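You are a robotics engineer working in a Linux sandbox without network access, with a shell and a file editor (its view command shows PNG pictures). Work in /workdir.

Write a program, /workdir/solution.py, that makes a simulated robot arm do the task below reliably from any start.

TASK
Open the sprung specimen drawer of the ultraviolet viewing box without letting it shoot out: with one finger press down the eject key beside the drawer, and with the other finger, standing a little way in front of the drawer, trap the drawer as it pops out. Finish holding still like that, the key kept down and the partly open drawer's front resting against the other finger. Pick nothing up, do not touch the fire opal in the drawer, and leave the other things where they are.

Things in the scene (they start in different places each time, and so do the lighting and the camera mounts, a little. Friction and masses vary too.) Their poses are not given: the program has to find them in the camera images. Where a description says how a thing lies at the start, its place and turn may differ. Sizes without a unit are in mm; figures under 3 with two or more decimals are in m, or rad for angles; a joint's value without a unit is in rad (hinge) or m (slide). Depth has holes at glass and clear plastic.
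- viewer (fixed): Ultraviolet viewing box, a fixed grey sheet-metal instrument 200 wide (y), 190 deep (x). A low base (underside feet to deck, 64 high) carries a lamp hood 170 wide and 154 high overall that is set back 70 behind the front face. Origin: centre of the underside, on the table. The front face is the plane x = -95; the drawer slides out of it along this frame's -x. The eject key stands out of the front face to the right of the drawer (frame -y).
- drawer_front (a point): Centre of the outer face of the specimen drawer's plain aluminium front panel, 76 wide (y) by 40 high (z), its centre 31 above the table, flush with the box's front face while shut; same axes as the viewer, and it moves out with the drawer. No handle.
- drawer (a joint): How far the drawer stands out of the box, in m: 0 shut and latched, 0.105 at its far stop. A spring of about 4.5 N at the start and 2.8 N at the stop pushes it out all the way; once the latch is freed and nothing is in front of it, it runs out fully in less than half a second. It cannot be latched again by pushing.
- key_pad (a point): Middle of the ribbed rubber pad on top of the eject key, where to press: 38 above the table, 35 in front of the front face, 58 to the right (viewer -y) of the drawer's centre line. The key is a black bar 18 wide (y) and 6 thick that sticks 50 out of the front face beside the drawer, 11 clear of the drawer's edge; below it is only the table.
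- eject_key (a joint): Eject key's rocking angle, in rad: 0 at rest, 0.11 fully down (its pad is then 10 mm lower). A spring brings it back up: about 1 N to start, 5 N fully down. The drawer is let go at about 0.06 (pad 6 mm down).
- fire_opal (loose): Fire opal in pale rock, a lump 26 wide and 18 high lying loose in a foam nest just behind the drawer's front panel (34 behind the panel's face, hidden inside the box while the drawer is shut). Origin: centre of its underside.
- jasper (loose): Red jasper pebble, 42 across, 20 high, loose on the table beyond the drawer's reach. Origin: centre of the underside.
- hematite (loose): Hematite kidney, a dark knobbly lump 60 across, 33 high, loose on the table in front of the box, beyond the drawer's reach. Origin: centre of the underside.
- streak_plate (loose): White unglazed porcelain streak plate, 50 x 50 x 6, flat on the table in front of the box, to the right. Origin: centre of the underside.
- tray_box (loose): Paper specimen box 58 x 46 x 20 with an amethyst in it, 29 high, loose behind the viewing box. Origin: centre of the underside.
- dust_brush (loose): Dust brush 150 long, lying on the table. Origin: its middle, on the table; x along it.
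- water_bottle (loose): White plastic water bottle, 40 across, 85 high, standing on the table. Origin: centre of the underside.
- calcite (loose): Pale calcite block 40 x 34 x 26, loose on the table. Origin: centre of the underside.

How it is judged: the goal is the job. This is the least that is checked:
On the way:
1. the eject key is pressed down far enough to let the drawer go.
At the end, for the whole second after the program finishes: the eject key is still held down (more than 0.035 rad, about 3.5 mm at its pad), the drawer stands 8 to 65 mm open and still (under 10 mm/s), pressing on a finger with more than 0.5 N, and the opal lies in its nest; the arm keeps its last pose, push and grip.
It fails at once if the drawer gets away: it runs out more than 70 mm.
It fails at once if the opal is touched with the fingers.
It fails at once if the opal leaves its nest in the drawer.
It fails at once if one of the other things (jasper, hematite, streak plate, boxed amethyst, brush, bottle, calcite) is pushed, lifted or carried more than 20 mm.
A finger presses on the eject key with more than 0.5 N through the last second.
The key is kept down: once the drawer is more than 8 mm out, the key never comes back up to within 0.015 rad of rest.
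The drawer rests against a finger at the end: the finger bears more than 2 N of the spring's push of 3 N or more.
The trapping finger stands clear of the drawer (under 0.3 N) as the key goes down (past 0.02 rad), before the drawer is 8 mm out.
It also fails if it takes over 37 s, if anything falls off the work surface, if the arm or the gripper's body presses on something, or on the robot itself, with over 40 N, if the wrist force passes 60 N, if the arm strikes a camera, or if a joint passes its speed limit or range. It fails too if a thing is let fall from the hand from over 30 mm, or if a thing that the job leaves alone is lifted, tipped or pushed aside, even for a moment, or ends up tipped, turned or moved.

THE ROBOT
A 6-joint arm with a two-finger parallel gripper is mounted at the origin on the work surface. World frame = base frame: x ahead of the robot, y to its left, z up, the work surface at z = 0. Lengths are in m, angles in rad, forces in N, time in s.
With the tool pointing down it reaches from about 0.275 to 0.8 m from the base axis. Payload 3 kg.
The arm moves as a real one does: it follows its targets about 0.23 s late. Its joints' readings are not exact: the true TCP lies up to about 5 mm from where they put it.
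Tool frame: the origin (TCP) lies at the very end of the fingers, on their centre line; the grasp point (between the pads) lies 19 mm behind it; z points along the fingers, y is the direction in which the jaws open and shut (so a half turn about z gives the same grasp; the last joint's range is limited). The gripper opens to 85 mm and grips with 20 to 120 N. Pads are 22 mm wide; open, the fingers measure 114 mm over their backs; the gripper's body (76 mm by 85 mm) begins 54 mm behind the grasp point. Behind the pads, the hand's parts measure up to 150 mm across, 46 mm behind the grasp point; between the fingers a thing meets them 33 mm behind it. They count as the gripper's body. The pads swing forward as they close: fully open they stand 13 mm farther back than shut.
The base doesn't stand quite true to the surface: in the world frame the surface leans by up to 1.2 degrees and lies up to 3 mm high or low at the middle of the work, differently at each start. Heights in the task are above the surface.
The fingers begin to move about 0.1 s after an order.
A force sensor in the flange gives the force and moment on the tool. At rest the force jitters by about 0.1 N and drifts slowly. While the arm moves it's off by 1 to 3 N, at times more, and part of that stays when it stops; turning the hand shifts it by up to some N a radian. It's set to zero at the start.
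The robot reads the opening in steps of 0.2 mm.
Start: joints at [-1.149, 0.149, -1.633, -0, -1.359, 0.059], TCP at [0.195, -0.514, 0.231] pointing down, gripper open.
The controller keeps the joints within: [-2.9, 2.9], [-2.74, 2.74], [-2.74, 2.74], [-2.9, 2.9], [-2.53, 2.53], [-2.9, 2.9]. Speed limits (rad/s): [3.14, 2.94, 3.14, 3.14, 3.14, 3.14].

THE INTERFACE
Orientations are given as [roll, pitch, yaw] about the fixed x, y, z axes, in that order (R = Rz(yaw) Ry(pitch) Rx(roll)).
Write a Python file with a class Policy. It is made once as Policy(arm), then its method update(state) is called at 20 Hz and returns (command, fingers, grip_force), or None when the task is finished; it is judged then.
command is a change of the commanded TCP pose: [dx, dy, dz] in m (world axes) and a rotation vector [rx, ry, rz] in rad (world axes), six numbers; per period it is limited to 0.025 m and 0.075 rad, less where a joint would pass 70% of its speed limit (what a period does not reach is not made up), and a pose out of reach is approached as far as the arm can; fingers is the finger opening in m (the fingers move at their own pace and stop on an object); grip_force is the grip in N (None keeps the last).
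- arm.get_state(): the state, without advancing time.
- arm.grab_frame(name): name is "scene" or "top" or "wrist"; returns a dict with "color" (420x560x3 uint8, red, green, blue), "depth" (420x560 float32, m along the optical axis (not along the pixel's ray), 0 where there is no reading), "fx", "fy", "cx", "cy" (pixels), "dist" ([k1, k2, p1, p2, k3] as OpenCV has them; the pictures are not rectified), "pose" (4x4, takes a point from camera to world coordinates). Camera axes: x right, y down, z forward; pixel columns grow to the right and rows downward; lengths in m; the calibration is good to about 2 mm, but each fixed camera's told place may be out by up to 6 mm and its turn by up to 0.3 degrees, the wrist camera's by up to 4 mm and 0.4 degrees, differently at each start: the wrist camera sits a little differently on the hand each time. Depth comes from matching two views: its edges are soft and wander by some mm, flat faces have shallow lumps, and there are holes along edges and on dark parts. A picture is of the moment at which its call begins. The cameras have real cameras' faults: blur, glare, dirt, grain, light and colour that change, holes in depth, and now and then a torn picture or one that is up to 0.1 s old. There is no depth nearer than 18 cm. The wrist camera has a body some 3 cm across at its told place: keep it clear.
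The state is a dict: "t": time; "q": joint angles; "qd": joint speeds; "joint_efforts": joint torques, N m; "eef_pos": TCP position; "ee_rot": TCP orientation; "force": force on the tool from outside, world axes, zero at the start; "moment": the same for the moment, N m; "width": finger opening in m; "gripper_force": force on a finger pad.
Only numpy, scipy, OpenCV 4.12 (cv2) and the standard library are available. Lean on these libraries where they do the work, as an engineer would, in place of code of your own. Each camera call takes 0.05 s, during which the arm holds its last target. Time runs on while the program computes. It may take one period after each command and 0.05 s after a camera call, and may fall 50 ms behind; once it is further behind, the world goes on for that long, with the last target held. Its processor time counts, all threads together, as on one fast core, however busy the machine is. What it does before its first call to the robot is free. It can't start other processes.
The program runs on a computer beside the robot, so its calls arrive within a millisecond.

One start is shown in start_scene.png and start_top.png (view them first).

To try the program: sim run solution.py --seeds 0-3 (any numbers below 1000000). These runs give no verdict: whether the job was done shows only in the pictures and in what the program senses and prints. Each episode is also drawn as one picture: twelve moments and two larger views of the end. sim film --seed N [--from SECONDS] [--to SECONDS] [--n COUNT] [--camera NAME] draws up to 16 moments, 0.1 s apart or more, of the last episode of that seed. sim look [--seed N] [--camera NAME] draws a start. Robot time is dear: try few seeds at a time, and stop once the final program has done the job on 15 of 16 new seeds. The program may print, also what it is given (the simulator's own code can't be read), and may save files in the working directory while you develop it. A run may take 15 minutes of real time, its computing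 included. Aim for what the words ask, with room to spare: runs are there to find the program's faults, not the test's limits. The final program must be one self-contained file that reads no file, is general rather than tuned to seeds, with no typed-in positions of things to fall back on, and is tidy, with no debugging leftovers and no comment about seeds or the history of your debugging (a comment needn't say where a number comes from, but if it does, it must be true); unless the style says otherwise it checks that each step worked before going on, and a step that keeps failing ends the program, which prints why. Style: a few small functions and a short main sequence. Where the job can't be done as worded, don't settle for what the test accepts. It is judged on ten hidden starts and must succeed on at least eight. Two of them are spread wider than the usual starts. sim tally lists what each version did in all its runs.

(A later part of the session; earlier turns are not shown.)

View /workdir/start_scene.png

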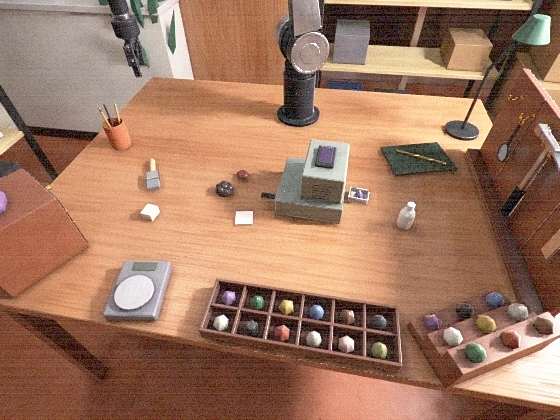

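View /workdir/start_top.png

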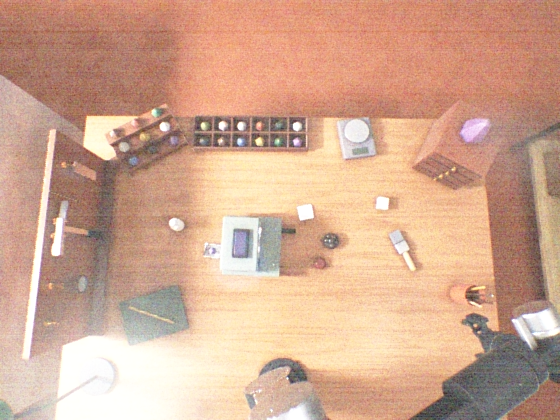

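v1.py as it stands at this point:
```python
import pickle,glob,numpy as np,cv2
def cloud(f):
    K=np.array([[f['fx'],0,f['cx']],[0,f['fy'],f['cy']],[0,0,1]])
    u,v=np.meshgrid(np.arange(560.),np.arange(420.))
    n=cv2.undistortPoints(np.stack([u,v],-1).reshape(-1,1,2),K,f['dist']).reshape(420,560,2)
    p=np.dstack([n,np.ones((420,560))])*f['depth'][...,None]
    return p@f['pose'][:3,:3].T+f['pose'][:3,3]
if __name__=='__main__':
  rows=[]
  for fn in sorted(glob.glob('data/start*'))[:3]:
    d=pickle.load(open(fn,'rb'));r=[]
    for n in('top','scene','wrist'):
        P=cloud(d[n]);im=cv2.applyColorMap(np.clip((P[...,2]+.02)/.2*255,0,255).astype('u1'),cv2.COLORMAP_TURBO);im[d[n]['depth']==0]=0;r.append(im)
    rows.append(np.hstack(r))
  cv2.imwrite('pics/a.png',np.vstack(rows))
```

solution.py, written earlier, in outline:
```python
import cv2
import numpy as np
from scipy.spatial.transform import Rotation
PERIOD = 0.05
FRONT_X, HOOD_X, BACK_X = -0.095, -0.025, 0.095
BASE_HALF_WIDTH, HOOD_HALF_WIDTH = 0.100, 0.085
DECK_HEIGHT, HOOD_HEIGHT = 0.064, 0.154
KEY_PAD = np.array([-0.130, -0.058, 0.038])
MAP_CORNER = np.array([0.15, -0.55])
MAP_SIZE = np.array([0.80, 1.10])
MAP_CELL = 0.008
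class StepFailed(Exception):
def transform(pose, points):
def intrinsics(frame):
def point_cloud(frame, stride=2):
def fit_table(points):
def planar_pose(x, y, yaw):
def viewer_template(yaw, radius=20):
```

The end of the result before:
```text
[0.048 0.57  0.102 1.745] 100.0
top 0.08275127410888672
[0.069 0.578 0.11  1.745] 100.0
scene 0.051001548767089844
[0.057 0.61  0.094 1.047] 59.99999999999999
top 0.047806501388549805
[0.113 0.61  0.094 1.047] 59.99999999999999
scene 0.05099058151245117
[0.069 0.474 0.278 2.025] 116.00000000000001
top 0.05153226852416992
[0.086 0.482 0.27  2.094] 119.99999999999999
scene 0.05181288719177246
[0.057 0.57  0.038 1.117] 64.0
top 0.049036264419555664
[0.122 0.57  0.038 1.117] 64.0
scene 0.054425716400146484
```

```bash
cd /workdir; sim run ex.py --seeds 0-2; cat > v2.py <<'E'
import pickle,glob,numpy as np,cv2
from v1 import cloud
rows=[]
for fn in sorted(glob.glob('data/w_*')):
    d=pickle.load(open(fn,'rb'))
    rows.append(np.hstack([f['color'][...,::-1] for f,_ in d['f']]))
    r=[]
    for f,_ in d['f']:
        P=cloud(f);im=cv2.applyColorMap(np.clip((P[...,2]+.02)/.2*255,0,255).astype('u1'),cv2.COLORMAP_TURBO);im[f['depth']==0]=0;r.append(im)
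    rows.append(np.hstack(r))
cv2.imwrite('pics/a.png',np.vstack(rows[:4]))
cv2.imwrite('pics/b.png',np.vstack(rows[4:]))
E
python3 v2.py
```

View /workdir/pics/a.png

View /workdir/pics/b.png

```text
seed 0: ran (10.85 s)
  peaks (forces smoothed over 0.04 s; joint_speed as a share of its limit): {'wrist_N': 0.67, 'joint_speed': 0.25}
  printed:
    [0.057 0.57  0.038 1.117] 64.0
    4.25 [ 0.     -0.0003  0.0005] [-0.1406  0.1338 -1.6189  0.0124 -1.392   1.8819] [ 3.9084 -2.5006 -0.1101]
    6.0 [0.0002 0.     0.0006] [-0.1385  0.1884 -1.7216  0.0139 -1.2346  1.882 ] [ 4.6785 -2.7056  0.0467]
    7.75 [0.0002 0.     0.0006] [-0.1369  0.2392 -1.7693  0.0139 -1.1361  1.8819] [ 4.5898 -2.5796 -0.6311]
    9.5 [ 0.0001 -0.0003  0.0006] [-0.1191  0.2884 -1.7871  0.0139 -1.0689  1.8987] [ 3.5415 -3.1741 -0.143 ]
seed 1: ran (10.85 s)
  peaks (forces smoothed over 0.04 s; joint_speed as a share of its limit): {'wrist_N': 0.68, 'joint_speed': 0.25}
  printed:
    [0.069 0.474 0.278 2.025] 116.00000000000001
    4.25 [ 0.0001 -0.0004  0.0006] [ 0.3304  0.263  -1.4916  0.0103 -1.4017  1.4457] [ 0.1234  0.5896 -0.479 ]
    6.0 [0.     0.     0.0007] [ 0.3321  0.3149 -1.5924  0.0118 -1.249   1.4458] [-0.6135  0.2094  0.4878]
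    7.75 [-0.      0.0002  0.0006] [ 0.3336  0.3629 -1.6386  0.0118 -1.1548  1.4457] [0.3351 0.0771 0.7043]
    9.5 [ 0.0001 -0.0003  0.0006] [ 0.3506  0.3993 -1.6682  0.0118 -1.0887  1.4619] [0.721  0.6149 0.1639]
seed 2: ran (10.85 s)
  peaks (forces smoothed over 0.04 s; joint_speed as a share of its limit): {'wrist_N': 0.66, 'joint_speed': 0.28}
  printed:
    [0.057 0.61  0.094 1.047] 59.99999999999999
    4.25 [-0.     -0.0004  0.0006] [-0.033   0.1806 -1.569   0.0149 -1.3864  2.0587] [-1.1698 -1.454   0.2249]
    6.0 [ 0.0001 -0.      0.0007] [-0.0307  0.236  -1.6686  0.0165 -1.2313  2.0588] [-1.0531 -1.0155  0.5438]
    7.75 [ 0.0001 -0.      0.0006] [-0.029   0.2867 -1.7143  0.0165 -1.1349  2.0588] [-1.7315 -0.8374 -0.2189]
    9.5 [ 0.0001 -0.0003  0.0006] [-0.0129  0.3394 -1.7254  0.0165 -1.071   2.0736] [-0.8379 -1.1358  0.0215]
seed 0 drawn, picture: /workdir/pics/film_7_0.png
seed 1 drawn, picture: /workdir/pics/film_7_1.png
seed 2 drawn, picture: /workdir/pics/film_7_2.png
3 run
```

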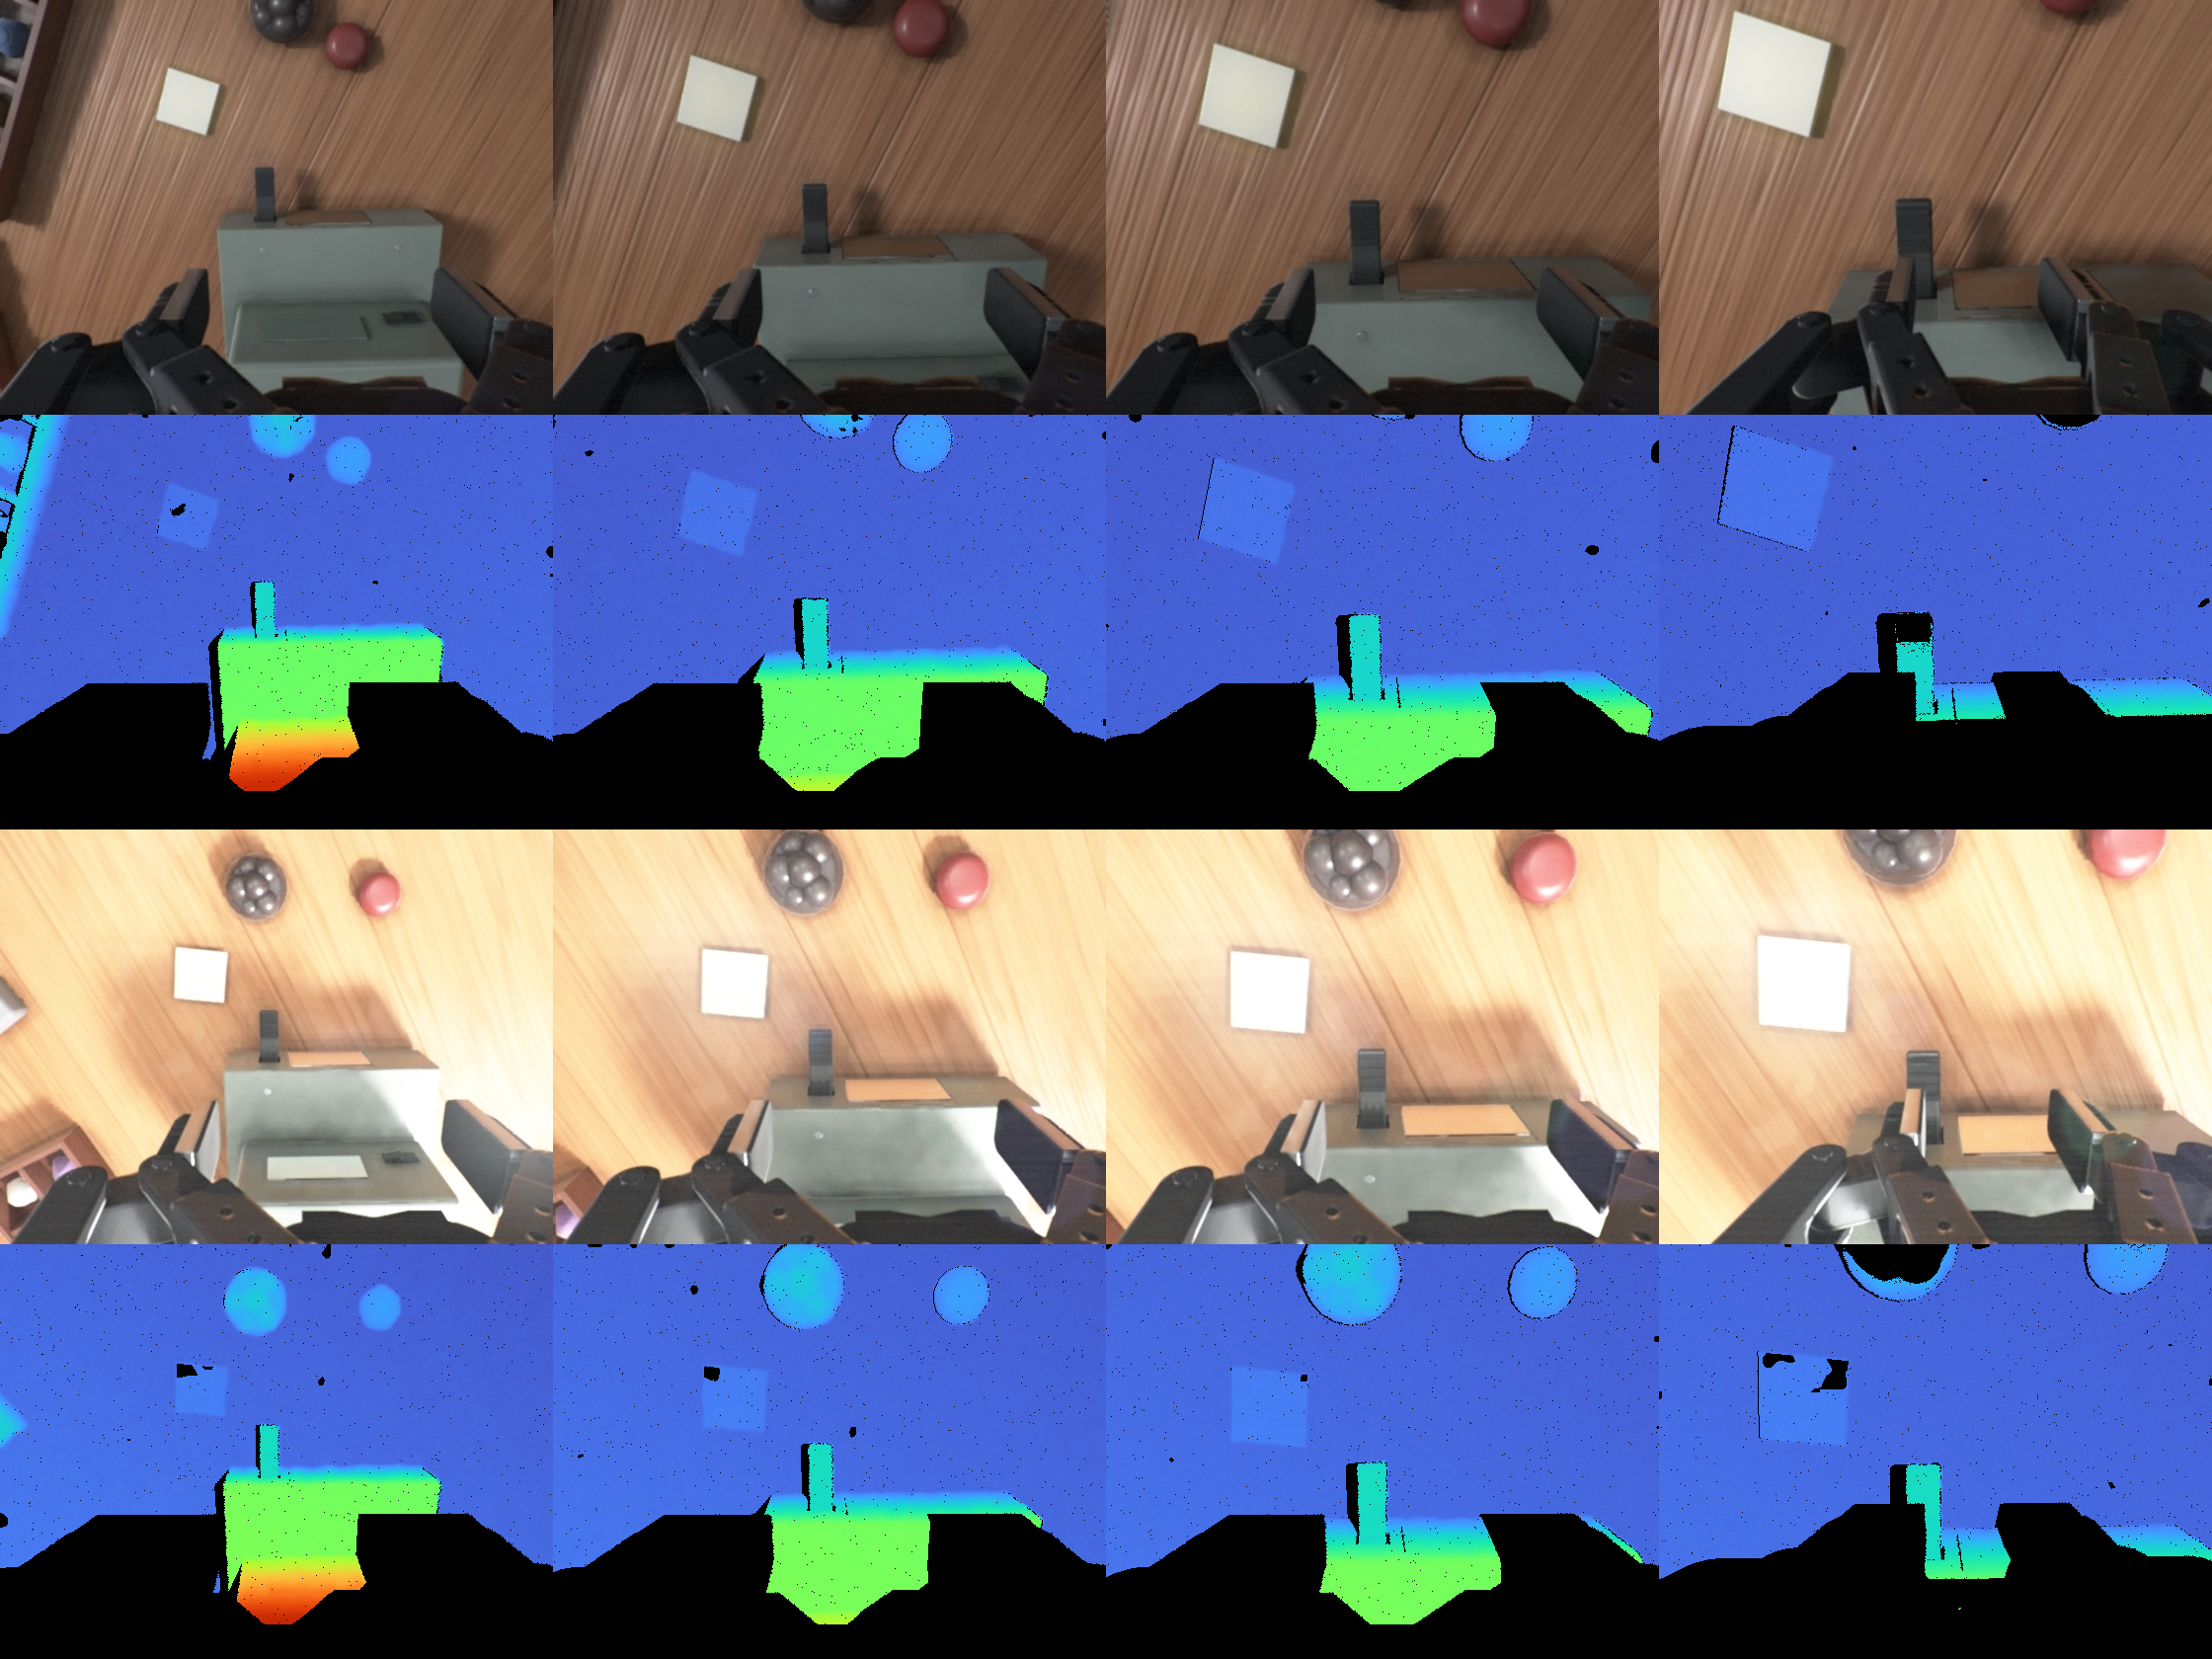

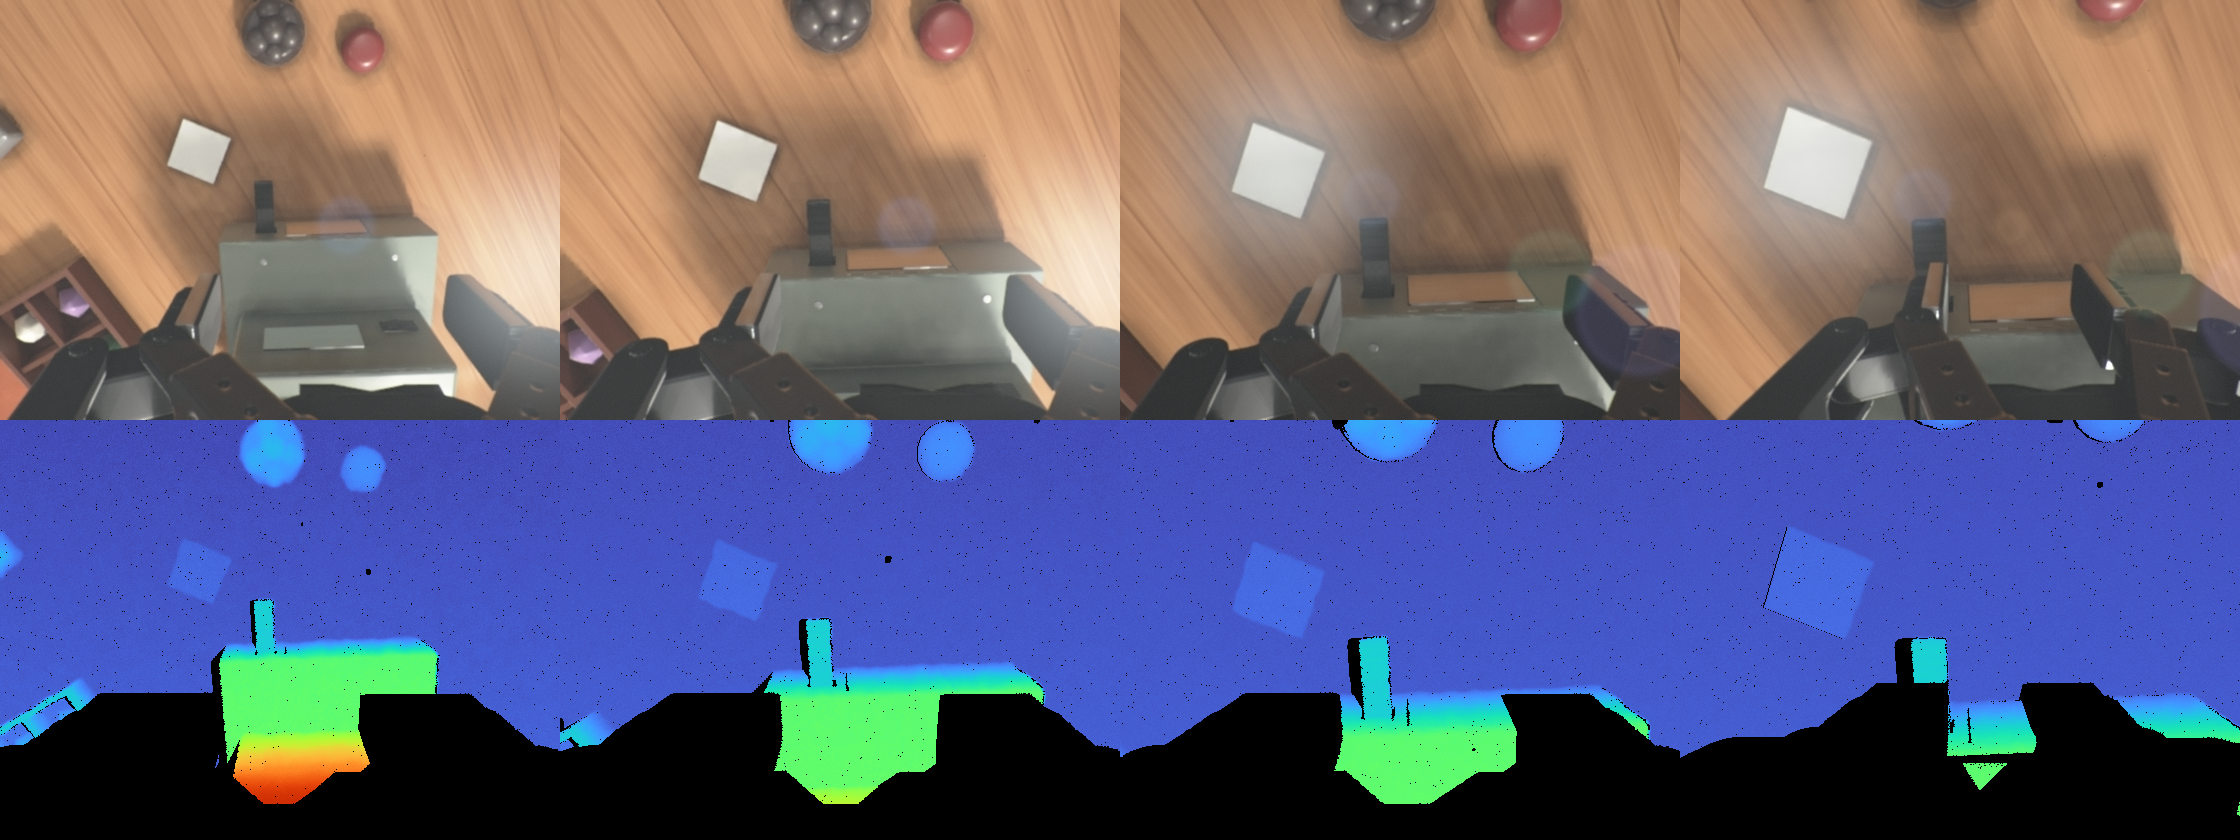

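```bash
cd /workdir; cat > t2.py <<'E'
import pickle,glob
from solution import *
np.set_printoptions(precision=4,suppress=True)
for fn in sorted(glob.glob('data/w_*')):
    d=pickle.load(open(fn,'rb'));V=d['V']
    for f,st in d['f'][:3]:
        P=point_cloud(f,1); T=fit_table(P[::9])
        l=np.linalg.inv(T)@V; W=T@planar_pose(l[0,3],l[1,3],np.arctan2(l[1,0],l[0,0]))
        x,y,z=transform(np.linalg.inv(W),P).T
        m=(abs(z-.051)<.007)&(abs(x-FRONT_X)<.03)&(abs(y)<.08)
        vx,vy,x0,y0=cv2.fitLine(np.c_[x,y][m].astype('f4'),cv2.DIST_L1,0,1e-5,1e-4)[:,0]
        s=vx/vy; W=W@planar_pose(x0-s*y0,0,-np.arctan(s))@planar_pose(-FRONT_X,0,0)
        x,y,z=transform(np.linalg.inv(W),P).T
        k=(abs(z-.038)<.008)&(x<-.105)&(x>-.16)&(abs(y+.058)<.04)
        dk=(abs(z-.064)<.008)&(abs(x+.085)<.012)&(abs(y)<.13)
        ky=np.percentile(y[k],[2,98]);dy=np.percentile(y[dk],[.3,99.7])
        print(m.sum(),k.sum(),dk.sum(),'yaw',np.degrees(np.arctan2(W[1,0],W[0,0])).round(2),'key',ky.mean().round(4),np.diff(ky),'tip',np.percentile(x[k],1).round(4),'kz',np.median(z[k]).round(4),'deck',(dy.mean()-.058).round(4),np.diff(dy),np.median(z[dk]).round(4),transform(W,np.array([-.13,ky.mean(),.038])))
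E
python3 t2.py
```

```text
892 779 5935 yaw 117.04 key -0.0607 [0.0162] tip -0.1435 kz 0.0376 deck -0.0607 [0.1971] 0.0637 [0.59   0.1804 0.0411]
1917 1300 7349 yaw 117.13 key -0.06 [0.0166] tip -0.1437 kz 0.0376 deck -0.059 [0.1966] 0.0637 [0.5895 0.1798 0.041 ]
2214 1932 8905 yaw 117.22 key -0.0596 [0.0163] tip -0.1445 kz 0.0376 deck -0.0539 [0.1859] 0.0637 [0.5892 0.1797 0.0409]
870 710 5499 yaw 64.49 key -0.0577 [0.016] tip -0.1435 kz 0.0375 deck -0.0579 [0.1968] 0.0637 [ 0.5673 -0.0991  0.0434]
1481 1198 5343 yaw 64.34 key -0.057 [0.0162] tip -0.1442 kz 0.0375 deck -0.0538 [0.1896] 0.0637 [ 0.5664 -0.0991  0.0433]
2004 1721 7157 yaw 64.31 key -0.0566 [0.0163] tip -0.1444 kz 0.0375 deck -0.0512 [0.1842] 0.0637 [ 0.5659 -0.0991  0.0433]
825 717 5501 yaw 62.04 key -0.0645 [0.016] tip -0.1441 kz 0.0376 deck -0.0644 [0.1969] 0.0639 [ 0.6039 -0.048   0.0376]
1724 1138 5927 yaw 62.18 key -0.0644 [0.0161] tip -0.1442 kz 0.0378 deck -0.0574 [0.1843] 0.0639 [ 0.6039 -0.048   0.0378]
1906 1667 7265 yaw 62.42 key -0.0642 [0.0162] tip -0.1446 kz 0.0377 deck -0.0551 [0.18] 0.0639 [ 0.6037 -0.0481  0.038 ]
```

```bash
cd /workdir; cat > solution.py <<'E'
"""Press the viewing box's eject key with one finger and trap the drawer with the other.

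The hand points down with its jaws parallel to the box's front face, opened so that one
finger is over the key and the other before the middle of the drawer. A slow descent then
presses the key, and the drawer runs out against the second finger.
"""
import cv2
import numpy as np
from scipy.spatial.transform import Rotation

cv2.setNumThreads(1)

PERIOD = 0.05
SETTLE_TIME = 0.6
ATTEMPTS = 3

# The viewer, in its own frame (m).
FRONT_X, HOOD_X, BACK_X = -0.095, -0.025, 0.095
BASE_WIDTH, HOOD_WIDTH, KEY_WIDTH = 0.200, 0.170, 0.018
DECK_HEIGHT, HOOD_HEIGHT = 0.064, 0.154
KEY_X, KEY_Y, KEY_HEIGHT = -0.130, -0.058, 0.038

# Height map of the work area, in which the viewer is searched for (m).
MAP_CORNER = np.array([0.15, -0.55])
MAP_SIZE = np.array([0.80, 1.10])
MAP_CELL = 0.008
MAX_MISMATCH = 0.25

# The hand, in the viewer's frame: pointing down, its camera on the side away from the box.
HAND_TURN = np.diag([-1.0, 1.0, -1.0])
FINGERTIP_THICKNESS = 0.007
OPENING = abs(KEY_Y) - FINGERTIP_THICKNESS
GRIP_FORCE = 80.0
LOOK_POINT = np.array([KEY_X, -0.020, 0.230])
HOVER_POINT = np.array([KEY_X, KEY_Y / 2, KEY_HEIGHT + 0.008])

# Pressing the key (m, s, N).
PRESS_SPEED = 0.004
LOWEST_TCP = KEY_HEIGHT - 0.022
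MAX_KEY_FORCE = 12.0
MIN_KEY_FORCE = 1.5
MIN_DRAWER_PUSH = 2.5


class StepFailed(Exception):
    """A step did not work; the message says why."""


def transform(pose, points):
    return points @ pose[:3, :3].T + pose[:3, 3]


def into_frame(pose, points):
    return transform(np.linalg.inv(pose), points)


def planar_pose(x, y, yaw):
    pose = np.eye(4)
    pose[:3, :3] = Rotation.from_euler("z", yaw).as_matrix()
    pose[:2, 3] = x, y
    return pose


def point_cloud(frame):
    """World points of the pixels that have depth and lie over the work area."""
    rows, cols = np.nonzero(frame["depth"] > 0)
    if len(rows) < frame["depth"].size / 4:
        raise StepFailed("the picture has too little depth")
    camera = np.array([[frame["fx"], 0, frame["cx"]], [0, frame["fy"], frame["cy"]], [0, 0, 1]])
    pixels = np.column_stack([cols, rows]).astype(float)
    rays = cv2.undistortPoints(pixels[:, None], camera, frame["dist"])[:, 0]
    rays = np.column_stack([rays, np.ones(len(rays))])
    points = transform(frame["pose"], rays * frame["depth"][rows, cols, None])
    inside = (points[:, :2] > MAP_CORNER) & (points[:, :2] < MAP_CORNER + MAP_SIZE)
    return points[inside.all(axis=1)]


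def fit_table(points):
    """Frame of the table top: z is the height above it, x and y nearly the world's."""
    points = points[::7]
    design = np.column_stack([points[:, :2], np.ones(len(points))])
    plane = np.zeros(3)
    for band in (0.03, 0.015, 0.008, 0.005):
        near = np.abs(points[:, 2] - design @ plane) < band
        plane = np.linalg.lstsq(design[near], points[near, 2], rcond=None)[0]
    pose = np.eye(4)
    pose[:3, :3] = Rotation.from_rotvec([plane[1], -plane[0], 0]).as_matrix()
    pose[2, 3] = plane[2]
    return pose


def height_map(points):
    shape = np.round(MAP_SIZE / MAP_CELL).astype(int)
    cells = np.clip(((points[:, :2] - MAP_CORNER) / MAP_CELL).astype(int), 0, shape - 1)
    heights = np.zeros(shape, np.float32)
    np.maximum.at(heights, tuple(cells.T), points[:, 2].astype(np.float32))
    return cv2.medianBlur(heights, 3)


def viewer_template(yaw, radius=18):
    """Height map of the viewer, turned by yaw, on a bare table."""
    u, v = np.mgrid[-radius:radius + 1, -radius:radius + 1] * MAP_CELL
    x, y = u * np.cos(yaw) + v * np.sin(yaw), v * np.cos(yaw) - u * np.sin(yaw)
    heights = np.zeros(x.shape, np.float32)
    heights[(x > FRONT_X) & (x < BACK_X) & (np.abs(y) < BASE_WIDTH / 2)] = DECK_HEIGHT
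    heights[(x > HOOD_X) & (x < BACK_X) & (np.abs(y) < HOOD_WIDTH / 2)] = HOOD_HEIGHT
    return heights


def find_viewer(frame):
    """Rough pose of the viewer, from a fixed camera's picture."""
    points = point_cloud(frame)
    table = fit_table(points)
    heights = height_map(into_frame(table, points))
    matches = []
    for yaw in np.radians(np.arange(0, 360, 4)):
        template = viewer_template(yaw)
        errors = cv2.matchTemplate(heights, template, cv2.TM_SQDIFF)
        error, _, (col, row), _ = cv2.minMaxLoc(errors)
        centre = MAP_CORNER + (np.array([row, col]) + len(template) / 2) * MAP_CELL
        matches.append((error / np.sum(template ** 2), *centre, yaw))
    mismatch, x, y, yaw = min(matches)
    if mismatch > MAX_MISMATCH:
        raise StepFailed("nothing on the table has the viewer's shape")
    return table @ planar_pose(x, y, yaw)


def align_to_front(viewer, points):
    """Correct the viewer's x and yaw by a line fitted to its front face, above the key."""
    x, y, z = into_frame(viewer, points).T
    face = (np.abs(x - FRONT_X) < 0.03) & (np.abs(y) < 0.08) & (np.abs(z - 0.051) < 0.007)
    if face.sum() < 150:
        raise StepFailed("the viewer's front face is not in sight")
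    outline = np.column_stack([x[face], y[face]]).astype(np.float32)
    dx, dy, x0, y0 = cv2.fitLine(outline, cv2.DIST_L1, 0, 1e-5, 1e-4)[:, 0]
    if abs(dx) > 0.25:
        raise StepFailed("the viewer's front face is not turned as expected")
    slope = dx / dy
    return viewer @ planar_pose(x0 - slope * y0, 0, -np.arctan(slope)) @ planar_pose(-FRONT_X, 0, 0)


def align_sideways(viewer, points):
    """Correct the viewer's y by the key's edges or, if it gives no depth, by the deck's."""
    x, y, z = into_frame(viewer, points).T
    key = (np.abs(x - KEY_X) < 0.022) & (np.abs(y - KEY_Y) < 0.04) & (np.abs(z - KEY_HEIGHT) < 0.008)
    deck = (np.abs(x - FRONT_X) < 0.022) & (np.abs(y) < 0.13) & (np.abs(z - DECK_HEIGHT) < 0.008)
    for part, centre, width, tolerance in ((key, KEY_Y, KEY_WIDTH, 0.004), (deck, 0, BASE_WIDTH, 0.008)):
        if part.sum() >= 150:
            right, left = np.percentile(y[part], [0.5, 99.5])
            if abs(left - right - width) < tolerance:
                return viewer @ planar_pose(0, (left + right) / 2 - centre, 0)
    raise StepFailed("neither the key nor the deck shows its full width")


def refine_viewer(frame, rough):
    """Accurate pose of the viewer, from a wrist picture taken above the key."""
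    points = point_cloud(frame)
    table = fit_table(points)
    flat = np.linalg.inv(table) @ rough
    viewer = table @ planar_pose(flat[0, 3], flat[1, 3], np.arctan2(flat[1, 0], flat[0, 0]))
    return align_sideways(align_to_front(viewer, points), points)


class Policy:
    """Runs the steps of the job, each a generator that yields one command a period."""

    def __init__(self, arm):
        self.arm = arm
        self.state = arm.get_state()
        self.position = np.array(self.state["eef_pos"])
        self.rotation = Rotation.from_euler("xyz", self.state["ee_rot"])
        self.steps = self.run()

    def update(self, state):
        self.state = state
        try:
            command = next(self.steps, None)
        except StepFailed as failure:
            print(f"Stopped: {failure}.")
            return None
        return None if command is None else (command, self.opening, GRIP_FORCE)

    def run(self):
        self.opening = self.state["width"]
        viewer = yield from self.look(("top", "scene"), find_viewer)
        yield from self.move(viewer, LOOK_POINT, 3.5)
        viewer = yield from self.look(("wrist",), refine_viewer, viewer)
        self.opening = OPENING
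        yield from self.move(viewer, HOVER_POINT + [0, 0, 0.04], 1.5)
        yield from self.move(viewer, HOVER_POINT, 1.0)
        yield from self.press_key(viewer)

    def wait(self, duration):
        """Hold still, and return the mean force over that time."""
        forces = []
        for _ in range(round(duration / PERIOD)):
            yield np.zeros(6)
            forces.append(self.state["force"])
        return np.mean(forces, axis=0)

    def look(self, cameras, locate, *args):
        """Locate the viewer, taking new pictures until one serves."""
        for camera in cameras * ATTEMPTS:
            try:
                return locate(self.arm.grab_frame(camera), *args)
            except StepFailed as failure:
                print(f"{camera} camera: {failure}.")
            yield from self.wait(0.2)
        raise StepFailed("the viewer could not be located")

    def move(self, viewer, point, duration):
        """Bring the TCP smoothly to a point of the viewer's frame, and check that it arrives."""
        goal = transform(viewer, point)
        rotation = Rotation.from_matrix(viewer[:3, :3] @ HAND_TURN)
        change = np.r_[goal - self.position, (rotation * self.rotation.inv()).as_rotvec()]
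        phase = np.linspace(0, np.pi, round(duration / PERIOD) + 1)
        for share in np.diff(-np.cos(phase) / 2):
            yield share * change
        self.position, self.rotation = goal, rotation
        yield from self.wait(SETTLE_TIME)

    def press_key(self, viewer):
        zero = yield from self.wait(0.5)
        step = -viewer[:3, 2] * PRESS_SPEED * PERIOD
        def log():
            s=self.state
            f=(s["force"]-zero)@viewer[:3,:3]
            print("%.2f"%s["t"],np.round(into_frame(viewer,self.position)[2]*1e3,1),np.round(into_frame(viewer,s["eef_pos"])*1e3,1),np.round(f,1),round(s["width"]*1e3,1),round(s["gripper_force"],1))
            return f
        i=0
        while into_frame(viewer,self.position)[2]>LOWEST_TCP:
            f=log() if i%2==0 else (self.state["force"]-zero)@viewer[:3,:3]
            i+=1
            if f[2]>9: break
            self.position=self.position+step
            yield np.r_[step,0,0,0]
        for _ in range(8):
            yield from self.wait(.15); log()
E
cp solution.py ex2.py; sim run ex2.py --seeds 0-1
```

```text
seed 0: ran (16.4 s)
  peaks (forces smoothed over 0.04 s; joint_speed as a share of its limit): {'wrist_N': 11.21, 'joint_speed': 0.27}
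  printed:
    8.40 46.0 [-130.1  -29.2   46.5] [-0.4 -0.  -0.1] 51.1 0.0
    8.50 45.6 [-130.1  -29.2   46.5] [ 0.2 -0.1 -0. ] 51.1 0.0
    8.60 45.2 [-130.1  -29.2   46.4] [-0.3  0.1  0.2] 51.1 0.0
    8.70 44.8 [-130.2  -29.2   46.1] [-0.3  0.1  0.1] 51.1 0.0
    8.80 44.4 [-130.2  -29.2   45.8] [-0.4  0.1  0.1] 51.1 0.0
    8.90 44.0 [-130.2  -29.2   45.4] [-0.6  0.6 -0.2] 51.1 0.0
    9.00 43.6 [-130.2  -29.2   45. ] [-0.9  0.5  0.2] 51.1 0.0
    9.10 43.2 [-130.2  -29.2   44.6] [-0.8  0.8  0. ] 51.1 0.0
    9.20 42.8 [-130.2  -29.2   44.2] [-1.1  0.5  0.1] 51.1 0.0
    9.30 42.4 [-130.2  -29.2   43.8] [-1.   0.4  0.5] 51.1 0.0
    9.40 42.0 [-130.2  -29.2   43.4] [-0.8  0.2  0.2] 51.1 0.0
    9.50 41.6 [-130.2  -29.2   43. ] [-1.   0.6 -0.2] 51.1 0.0
    9.60 41.2 [-130.2  -29.2   42.6] [-1.1  0.3  0.3] 51.1 0.0
    9.70 40.8 [-130.2  -29.2   42.2] [-1.5  0.3  0.3] 51.1 0.0
    9.80 40.4 [-130.2  -29.2   41.8] [-1.1  0.4  0. ] 51.1 0.0
    9.90 40.0 [-130.2  -29.2   41.4] [-1.1  0.6  0.4] 51.1 0.0
    10.00 39.6 [-130.2  -29.2   41. ] [-1.5  0.2  0.4] 51.1 0.0
    10.10 39.2 [-130.2  -29.2   40.6] [-1.2  0.5  0.8] 51.1 0.0
    10.20 38.8 [-130.2  -29.2   40.2] [-1.1  0.4  0.4] 51.1 0.0
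    10.30 38.4 [-130.3  -29.2   39.8] [-1.2  0.1  0.6] 51.1 0.0
    10.40 38.0 [-130.3  -29.2   39.4] [-0.8  0.5  0.4] 51.1 0.0
    10.50 37.6 [-130.3  -29.2   39. ] [-0.5  0.5  0.5] 51.1 0.0
    10.60 37.2 [-130.3  -29.2   38.6] [-0.4  0.1  0.8] 51.1 0.0
    10.70 36.8 [-130.3  -29.2   38.3] [-0.5  0.1  0.4] 51.1 0.0
    10.80 36.4 [-130.3  -29.2   37.8] [-0.8  0.6  0.3] 51.1 0.0
    10.90 36.0 [-130.3  -29.2   37.5] [-0.4  0.6  0.7] 51.1 0.0
    11.00 35.6 [-130.3  -29.2   37. ] [-0.4  0.2 -0.3] 51.1 0.0
    11.10 35.2 [-130.3  -29.2   36.6] [-1.3  0.4  0. ] 51.1 0.0
    11.20 34.8 [-130.1  -29.2   36.2] [-0.7  0.8 -0.2] 51.1 0.0
    11.30 34.4 [-129.7  -29.1   35.8] [-1.2  1.  -0.1] 51.1 0.0
    11.40 34.0 [-129.7  -29.    35.4] [-1.3  1.1  0.2] 51.1 0.0
    11.50 33.6 [-129.7  -29.1   35. ] [-0.9  1.1 -0.6] 51.1 0.0
    11.60 33.2 [-129.7  -29.    34.6] [-0.9  1.  -0.1] 51.1 0.0
    11.70 32.8 [-129.7  -29.1   34.2] [-0.9  0.7 -0.3] 51.1 0.0
    11.80 32.4 [-129.7  -29.1   33.8] [-0.4  0.2  0.2] 51.1 0.0
    11.90 32.0 [-129.7  -29.1   33.4] [-0.6 -0.1 -0.3] 51.1 0.0
    12.00 31.6 [-129.8  -29.1   33. ] [-0.7  0.1 -0.2] 51.1 0.0
    12.10 31.2 [-129.8  -29.1   32.7] [-1.4  0.6  1.6] 51.1 1.0
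    12.20 30.8 [-129.8  -29.1   32.4] [-1.3  0.9  1.9] 51.1 1.0
    12.30 30.4 [-129.8  -29.2   32.1] [-1.6  2.1  1.8] 51.1 1.1
    12.40 30.0 [-129.7  -29.2   31.7] [-2.1  2.6  2.8] 51.1 1.3
    12.50 29.6 [-129.8  -29.1   31.2] [-1.3  0.9  4. ] 51.1 1.8
    12.60 29.2 [-129.8  -29.1   30.6] [-0.7  0.4  3.2] 51.1 1.4
    12.70 28.8 [-129.8  -29.1   30.2] [-0.7  0.7  2.8] 51.1 1.4
    12.80 28.4 [-129.8  -29.1   29.9] [-0.5  1.1  3. ] 51.1 1.4
    12.90 28.0 [-129.8  -29.1   29.5] [-0.9  1.3  4.4] 51.1 2.0
    13.00 27.6 [-129.8  -29.2   29.2] [-1.3  1.2  3.6] 51.1 1.8
    13.10 27.2 [-129.8  -29.2   28.8] [-1.3  1.8  4.4] 51.1 2.3
    13.20 26.8 [-129.8  -29.1   28.3] [-0.4  1.2  3.1] 51.1 1.2
    13.30 26.4 [-130.1  -29.    27.6] [-5.9 -0.6  3.6] 51.1 3.5
    13.40 26.0 [-130.   -29.    27.5] [-7.7 -0.5  7.9] 51.1 3.9
    13.50 25.6 [-130.1  -29.    27.2] [-7.5  1.1  8.3] 51.1 4.0
    13.60 25.2 [-130.1  -29.    26.9] [-7.6  1.1  8.6] 51.1 4.1
    13.70 24.8 [-130.1  -29.    26.6] [-7.3  1.   8.6] 51.1 4.2
    13.80 24.4 [-130.1  -29.    26.2] [-7.4  1.4  8.8] 51.1 4.3
    13.90 24.0 [-130.   -29.    25.9] [-6.9  2.   9.3] 51.1 4.4
    14.05 24.0 [-130.   -29.1   25.4] [-6.5  2.8  9.2] 51.1 4.5
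    14.20 24.0 [-130.   -29.1   25.2] [-6.3  2.4  9.3] 51.1 4.5
    14.35 24.0 [-130.   -29.1   25.1] [-6.7  2.6  9.6] 51.1 4.5
    14.50 24.0 [-130.   -29.1   25.1] [-6.4  2.9  9.6] 51.1 4.5
    14.65 24.0 [-130.   -29.1   25.1] [-6.6  2.8  9.6] 51.1 4.5
    14.80 24.0 [-130.   -29.1   25.1] [-6.8  2.7  9.5] 51.1 4.5
    14.95 24.0 [-130.   -29.1   25.1] [-6.6  2.8  9.4] 51.1 4.5
    15.10 24.0 [-130.   -29.1   25.1] [-6.2  2.5  9.7] 51.1 4.5
seed 1: ran (16.85 s)
  peaks (forces smoothed over 0.04 s; joint_speed as a share of its limit): {'wrist_N': 11.24, 'joint_speed': 0.26}
  printed:
    8.40 46.0 [-130.7  -28.9   46.6] [-0.1 -0.2  0.1] 51.1 0.0
    8.50 45.6 [-130.6  -28.9   46.6] [-0.1 -0.4  0.2] 51.1 0.0
    8.60 45.2 [-130.7  -28.9   46.5] [ 0.4  0.1 -0.1] 51.1 0.0
    8.70 44.8 [-130.7  -28.9   46.2] [ 0.2  0.4 -0. ] 51.1 0.0
    8.80 44.4 [-130.7  -28.9   45.8] [ 0.4  0.3 -0.4] 51.1 0.0
    8.90 44.0 [-130.6  -28.9   45.4] [0.3 0.2 0.4] 51.1 0.0
    9.00 43.6 [-130.7  -28.9   45. ] [ 0.2  0.3 -0. ] 51.1 0.0
    9.10 43.2 [-130.7  -28.9   44.7] [ 0.2  0.4 -0.4] 51.1 0.0
    9.20 42.8 [-130.7  -28.9   44.3] [ 0.1  0.1 -0.2] 51.1 0.0
    9.30 42.4 [-130.7  -28.9   43.9] [ 0.4 -0.  -0. ] 51.1 0.0
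    9.40 42.0 [-130.7  -28.9   43.5] [ 0.3  0.2 -0.6] 51.1 0.0
    9.50 41.6 [-130.7  -28.9   43.1] [ 0.2  0.  -0.4] 51.1 0.0
    9.60 41.2 [-130.7  -28.9   42.7] [ 0.3 -0.2 -0. ] 51.1 0.0
    9.70 40.8 [-130.7  -28.9   42.3] [ 0.4 -0.   0.1] 51.1 0.0
    9.80 40.4 [-130.7  -28.9   41.9] [0.4 0.7 0.3] 51.1 0.0
    9.90 40.0 [-130.7  -28.9   41.5] [ 0.4  0.7 -0.2] 51.1 0.0
    10.00 39.6 [-130.7  -28.9   41.1] [ 0.3  0.5 -0.7] 51.1 0.0
    10.10 39.2 [-130.7  -28.9   40.7] [ 0.3  0.5 -0.6] 51.1 0.0
    10.20 38.8 [-130.7  -28.9   40.3] [-0.3 -0.1 -0.1] 51.1 0.0
    10.30 38.4 [-130.7  -28.9   39.9] [-0.1  0.1 -0.5] 51.1 0.0
    10.40 38.0 [-130.7  -28.9   39.5] [ 0.1 -0.1 -0.3] 51.1 0.0
    10.50 37.6 [-130.7  -28.9   39.1] [ 0.2 -0.1  0. ] 51.1 0.0
    10.60 37.2 [-130.7  -28.9   38.7] [-0.1 -0.4 -0.4] 51.1 0.0
    10.70 36.8 [-130.7  -28.9   38.3] [ 0.1 -0.1 -0.2] 51.1 0.0
    10.80 36.4 [-130.7  -28.9   37.9] [-0.1  0.1 -0.3] 51.1 0.0
    10.90 36.0 [-130.7  -28.9   37.5] [-0.2 -0.5 -0.1] 51.1 0.0
    11.00 35.6 [-130.8  -28.9   37.1] [-0.3 -0.1 -0.6] 51.1 0.0
    11.10 35.2 [-130.8  -28.9   36.7] [ 0.1 -0.3 -0.4] 51.1 0.0
    11.20 34.8 [-130.8  -28.9   36.3] [-0.1 -0.3 -0.5] 51.1 0.0
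    11.30 34.4 [-130.2  -29.    35.9] [-0.1  0.2 -1. ] 51.1 0.0
    11.40 34.0 [-130.   -29.    35.5] [-0.2 -0.2 -0.2] 51.1 0.0
    11.50 33.6 [-130.   -29.    35.1] [-0.3 -0.1 -0.5] 51.1 0.0
    11.60 33.2 [-130.   -29.    34.7] [ 0.1 -0.2 -0.5] 51.1 0.0
    11.70 32.8 [-130.   -29.    34.3] [-0.4  0.4 -0.6] 51.1 0.0
    11.80 32.4 [-130.   -29.    33.9] [-0.3  0.4 -0.9] 51.1 0.0
    11.90 32.0 [-130.   -29.    33.5] [-0.1  0.2 -0.6] 51.1 0.0
    12.00 31.6 [-130.   -29.1   33.1] [-0.9  0.5  0.6] 51.1 0.8
    12.10 31.2 [-130.   -29.1   32.9] [-0.1  1.   2.1] 51.1 1.4
    12.20 30.8 [-130.   -29.1   32.6] [0.2 1.3 2.1] 51.1 1.5
    12.30 30.4 [-130.   -29.2   32.2] [0.1 1.8 2.5] 51.1 1.2
    12.40 30.0 [-130.   -29.2   31.7] [-0.8  1.7  3. ] 51.1 1.5
    12.50 29.6 [-130.1  -29.1   31. ] [-0.2  0.7  2.7] 51.1 1.3
    12.60 29.2 [-130.   -29.1   30.6] [-0.3  0.8  2.9] 51.1 1.2
    12.70 28.8 [-130.1  -29.1   30.3] [0.1 1.  4.4] 51.1 1.9
    12.80 28.4 [-130.   -29.1   30. ] [0.1 1.1 3.7] 51.1 1.7
    12.90 28.0 [-130.1  -29.1   29.6] [0.2 0.9 2.8] 51.1 1.4
    13.00 27.6 [-130.1  -29.2   29.3] [-0.4  1.8  3.9] 51.1 2.0
    13.10 27.2 [-130.1  -29.1   28.8] [-0.2  0.8  3.2] 51.1 1.7
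    13.20 26.8 [-130.   -28.9   28. ] [-0.1  0.6  3.3] 51.1 1.6
    13.30 26.4 [-130.2  -29.    27.9] [-5.5  1.1  7.3] 51.1 3.6
    13.40 26.0 [-130.2  -29.    27.7] [-6.2  1.   7.5] 51.1 3.8
    13.50 25.6 [-130.2  -29.1   27.4] [-5.4  1.6  7.6] 51.1 3.8
    13.60 25.2 [-130.2  -29.1   27. ] [-5.4  1.6  7.6] 51.1 3.9
    13.70 24.8 [-130.2  -29.1   26.7] [-4.9  2.   7.2] 51.1 4.0
    13.80 24.4 [-130.2  -29.2   26.3] [-4.7  1.9  7.4] 51.1 4.0
    13.90 24.0 [-130.2  -29.2   26. ] [-4.   2.3  7.4] 51.1 4.1
    14.00 23.6 [-130.2  -29.2   25.7] [-4.1  2.5  7.8] 51.1 4.2
    14.10 23.2 [-130.2  -29.2   25.3] [-3.3  3.3  8.2] 51.1 4.3
    14.20 22.8 [-130.2  -29.3   25. ] [-3.4  2.9  8.4] 51.1 4.5
    14.30 22.4 [-130.2  -29.3   24.7] [-3.4  2.8  8.9] 51.1 4.6
    14.50 22.2 [-130.2  -29.2   23.7] [-2.1  2.6  8.7] 51.1 4.8
    14.65 22.2 [-130.2  -29.2   23.5] [-2.5  2.7  9.6] 51.1 4.9
    14.80 22.2 [-130.2  -29.2   23.4] [-1.7  2.7  9.7] 51.1 5.1
    14.95 22.2 [-130.2  -29.2   23.4] [-2.1  2.5 10. ] 51.1 5.1
    15.10 22.2 [-130.2  -29.2   23.4] [-2.5  2.7 10. ] 51.1 5.1
    15.25 22.2 [-130.2  -29.2   23.4] [-1.9  2.5  9.7] 51.1 5.1
    15.40 22.2 [-130.2  -29.2   23.4] [-2.   2.3  9.9] 51.1 5.1
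    15.55 22.2 [-130.2  -29.2   23.4] [-2.2  2.6  9.9] 51.1 5.1
seed 0 drawn, picture: /workdir/pics/film_9_0.png
seed 1 drawn, picture: /workdir/pics/film_9_1.png
2 run
```

View /workdir/pics/film_9_0.png

```bash
cd /workdir; sim film --seed 1 --from 11.5 --to 16.5 --n 6 --camera wrist
```

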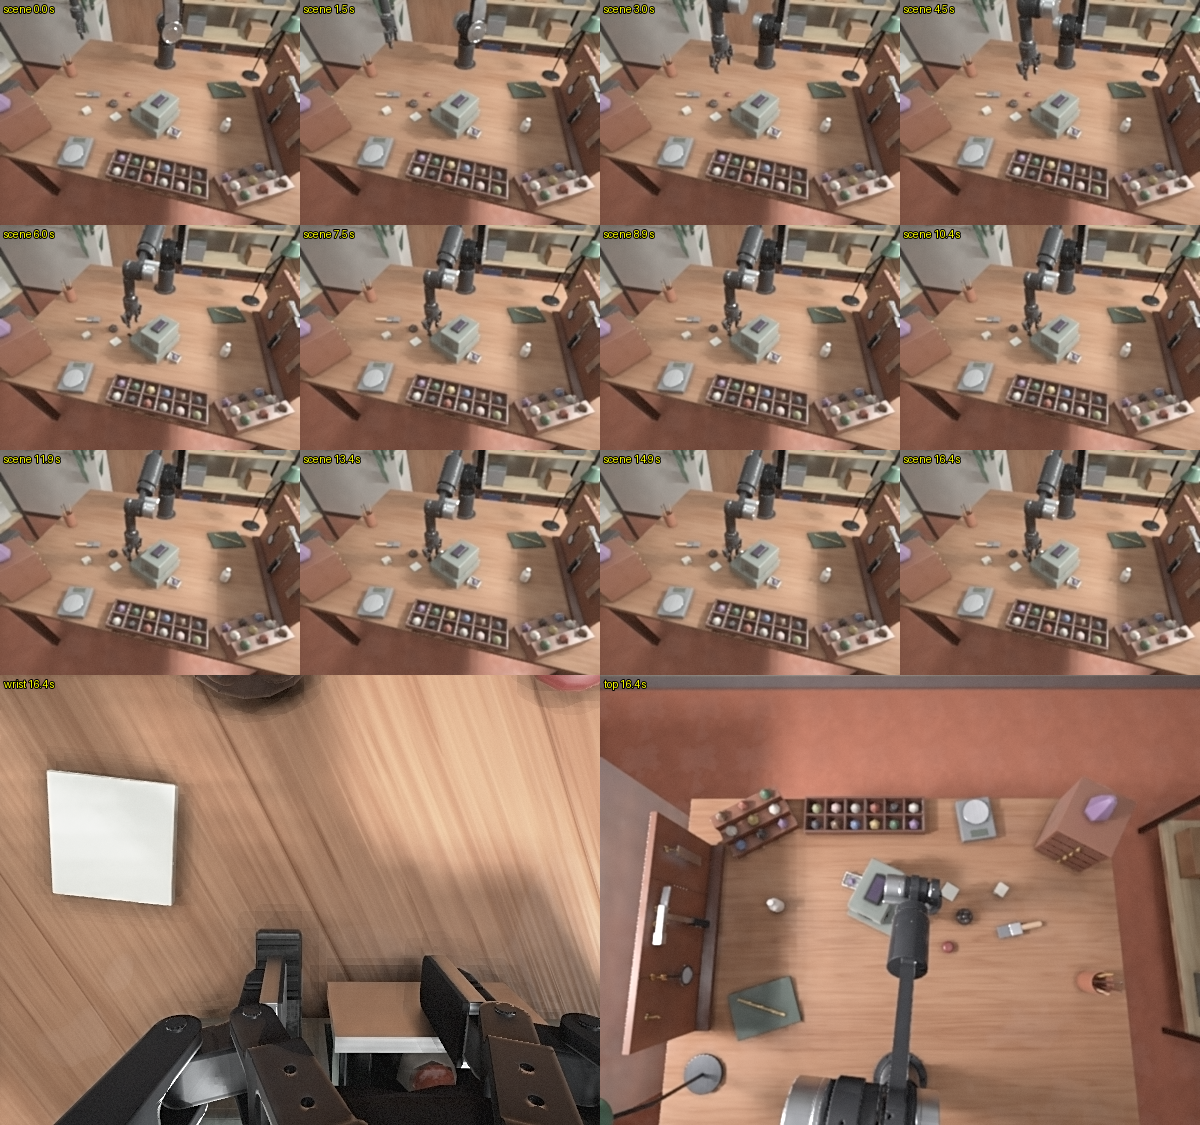

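```text
picture: /workdir/pics/part_0_1.png
```

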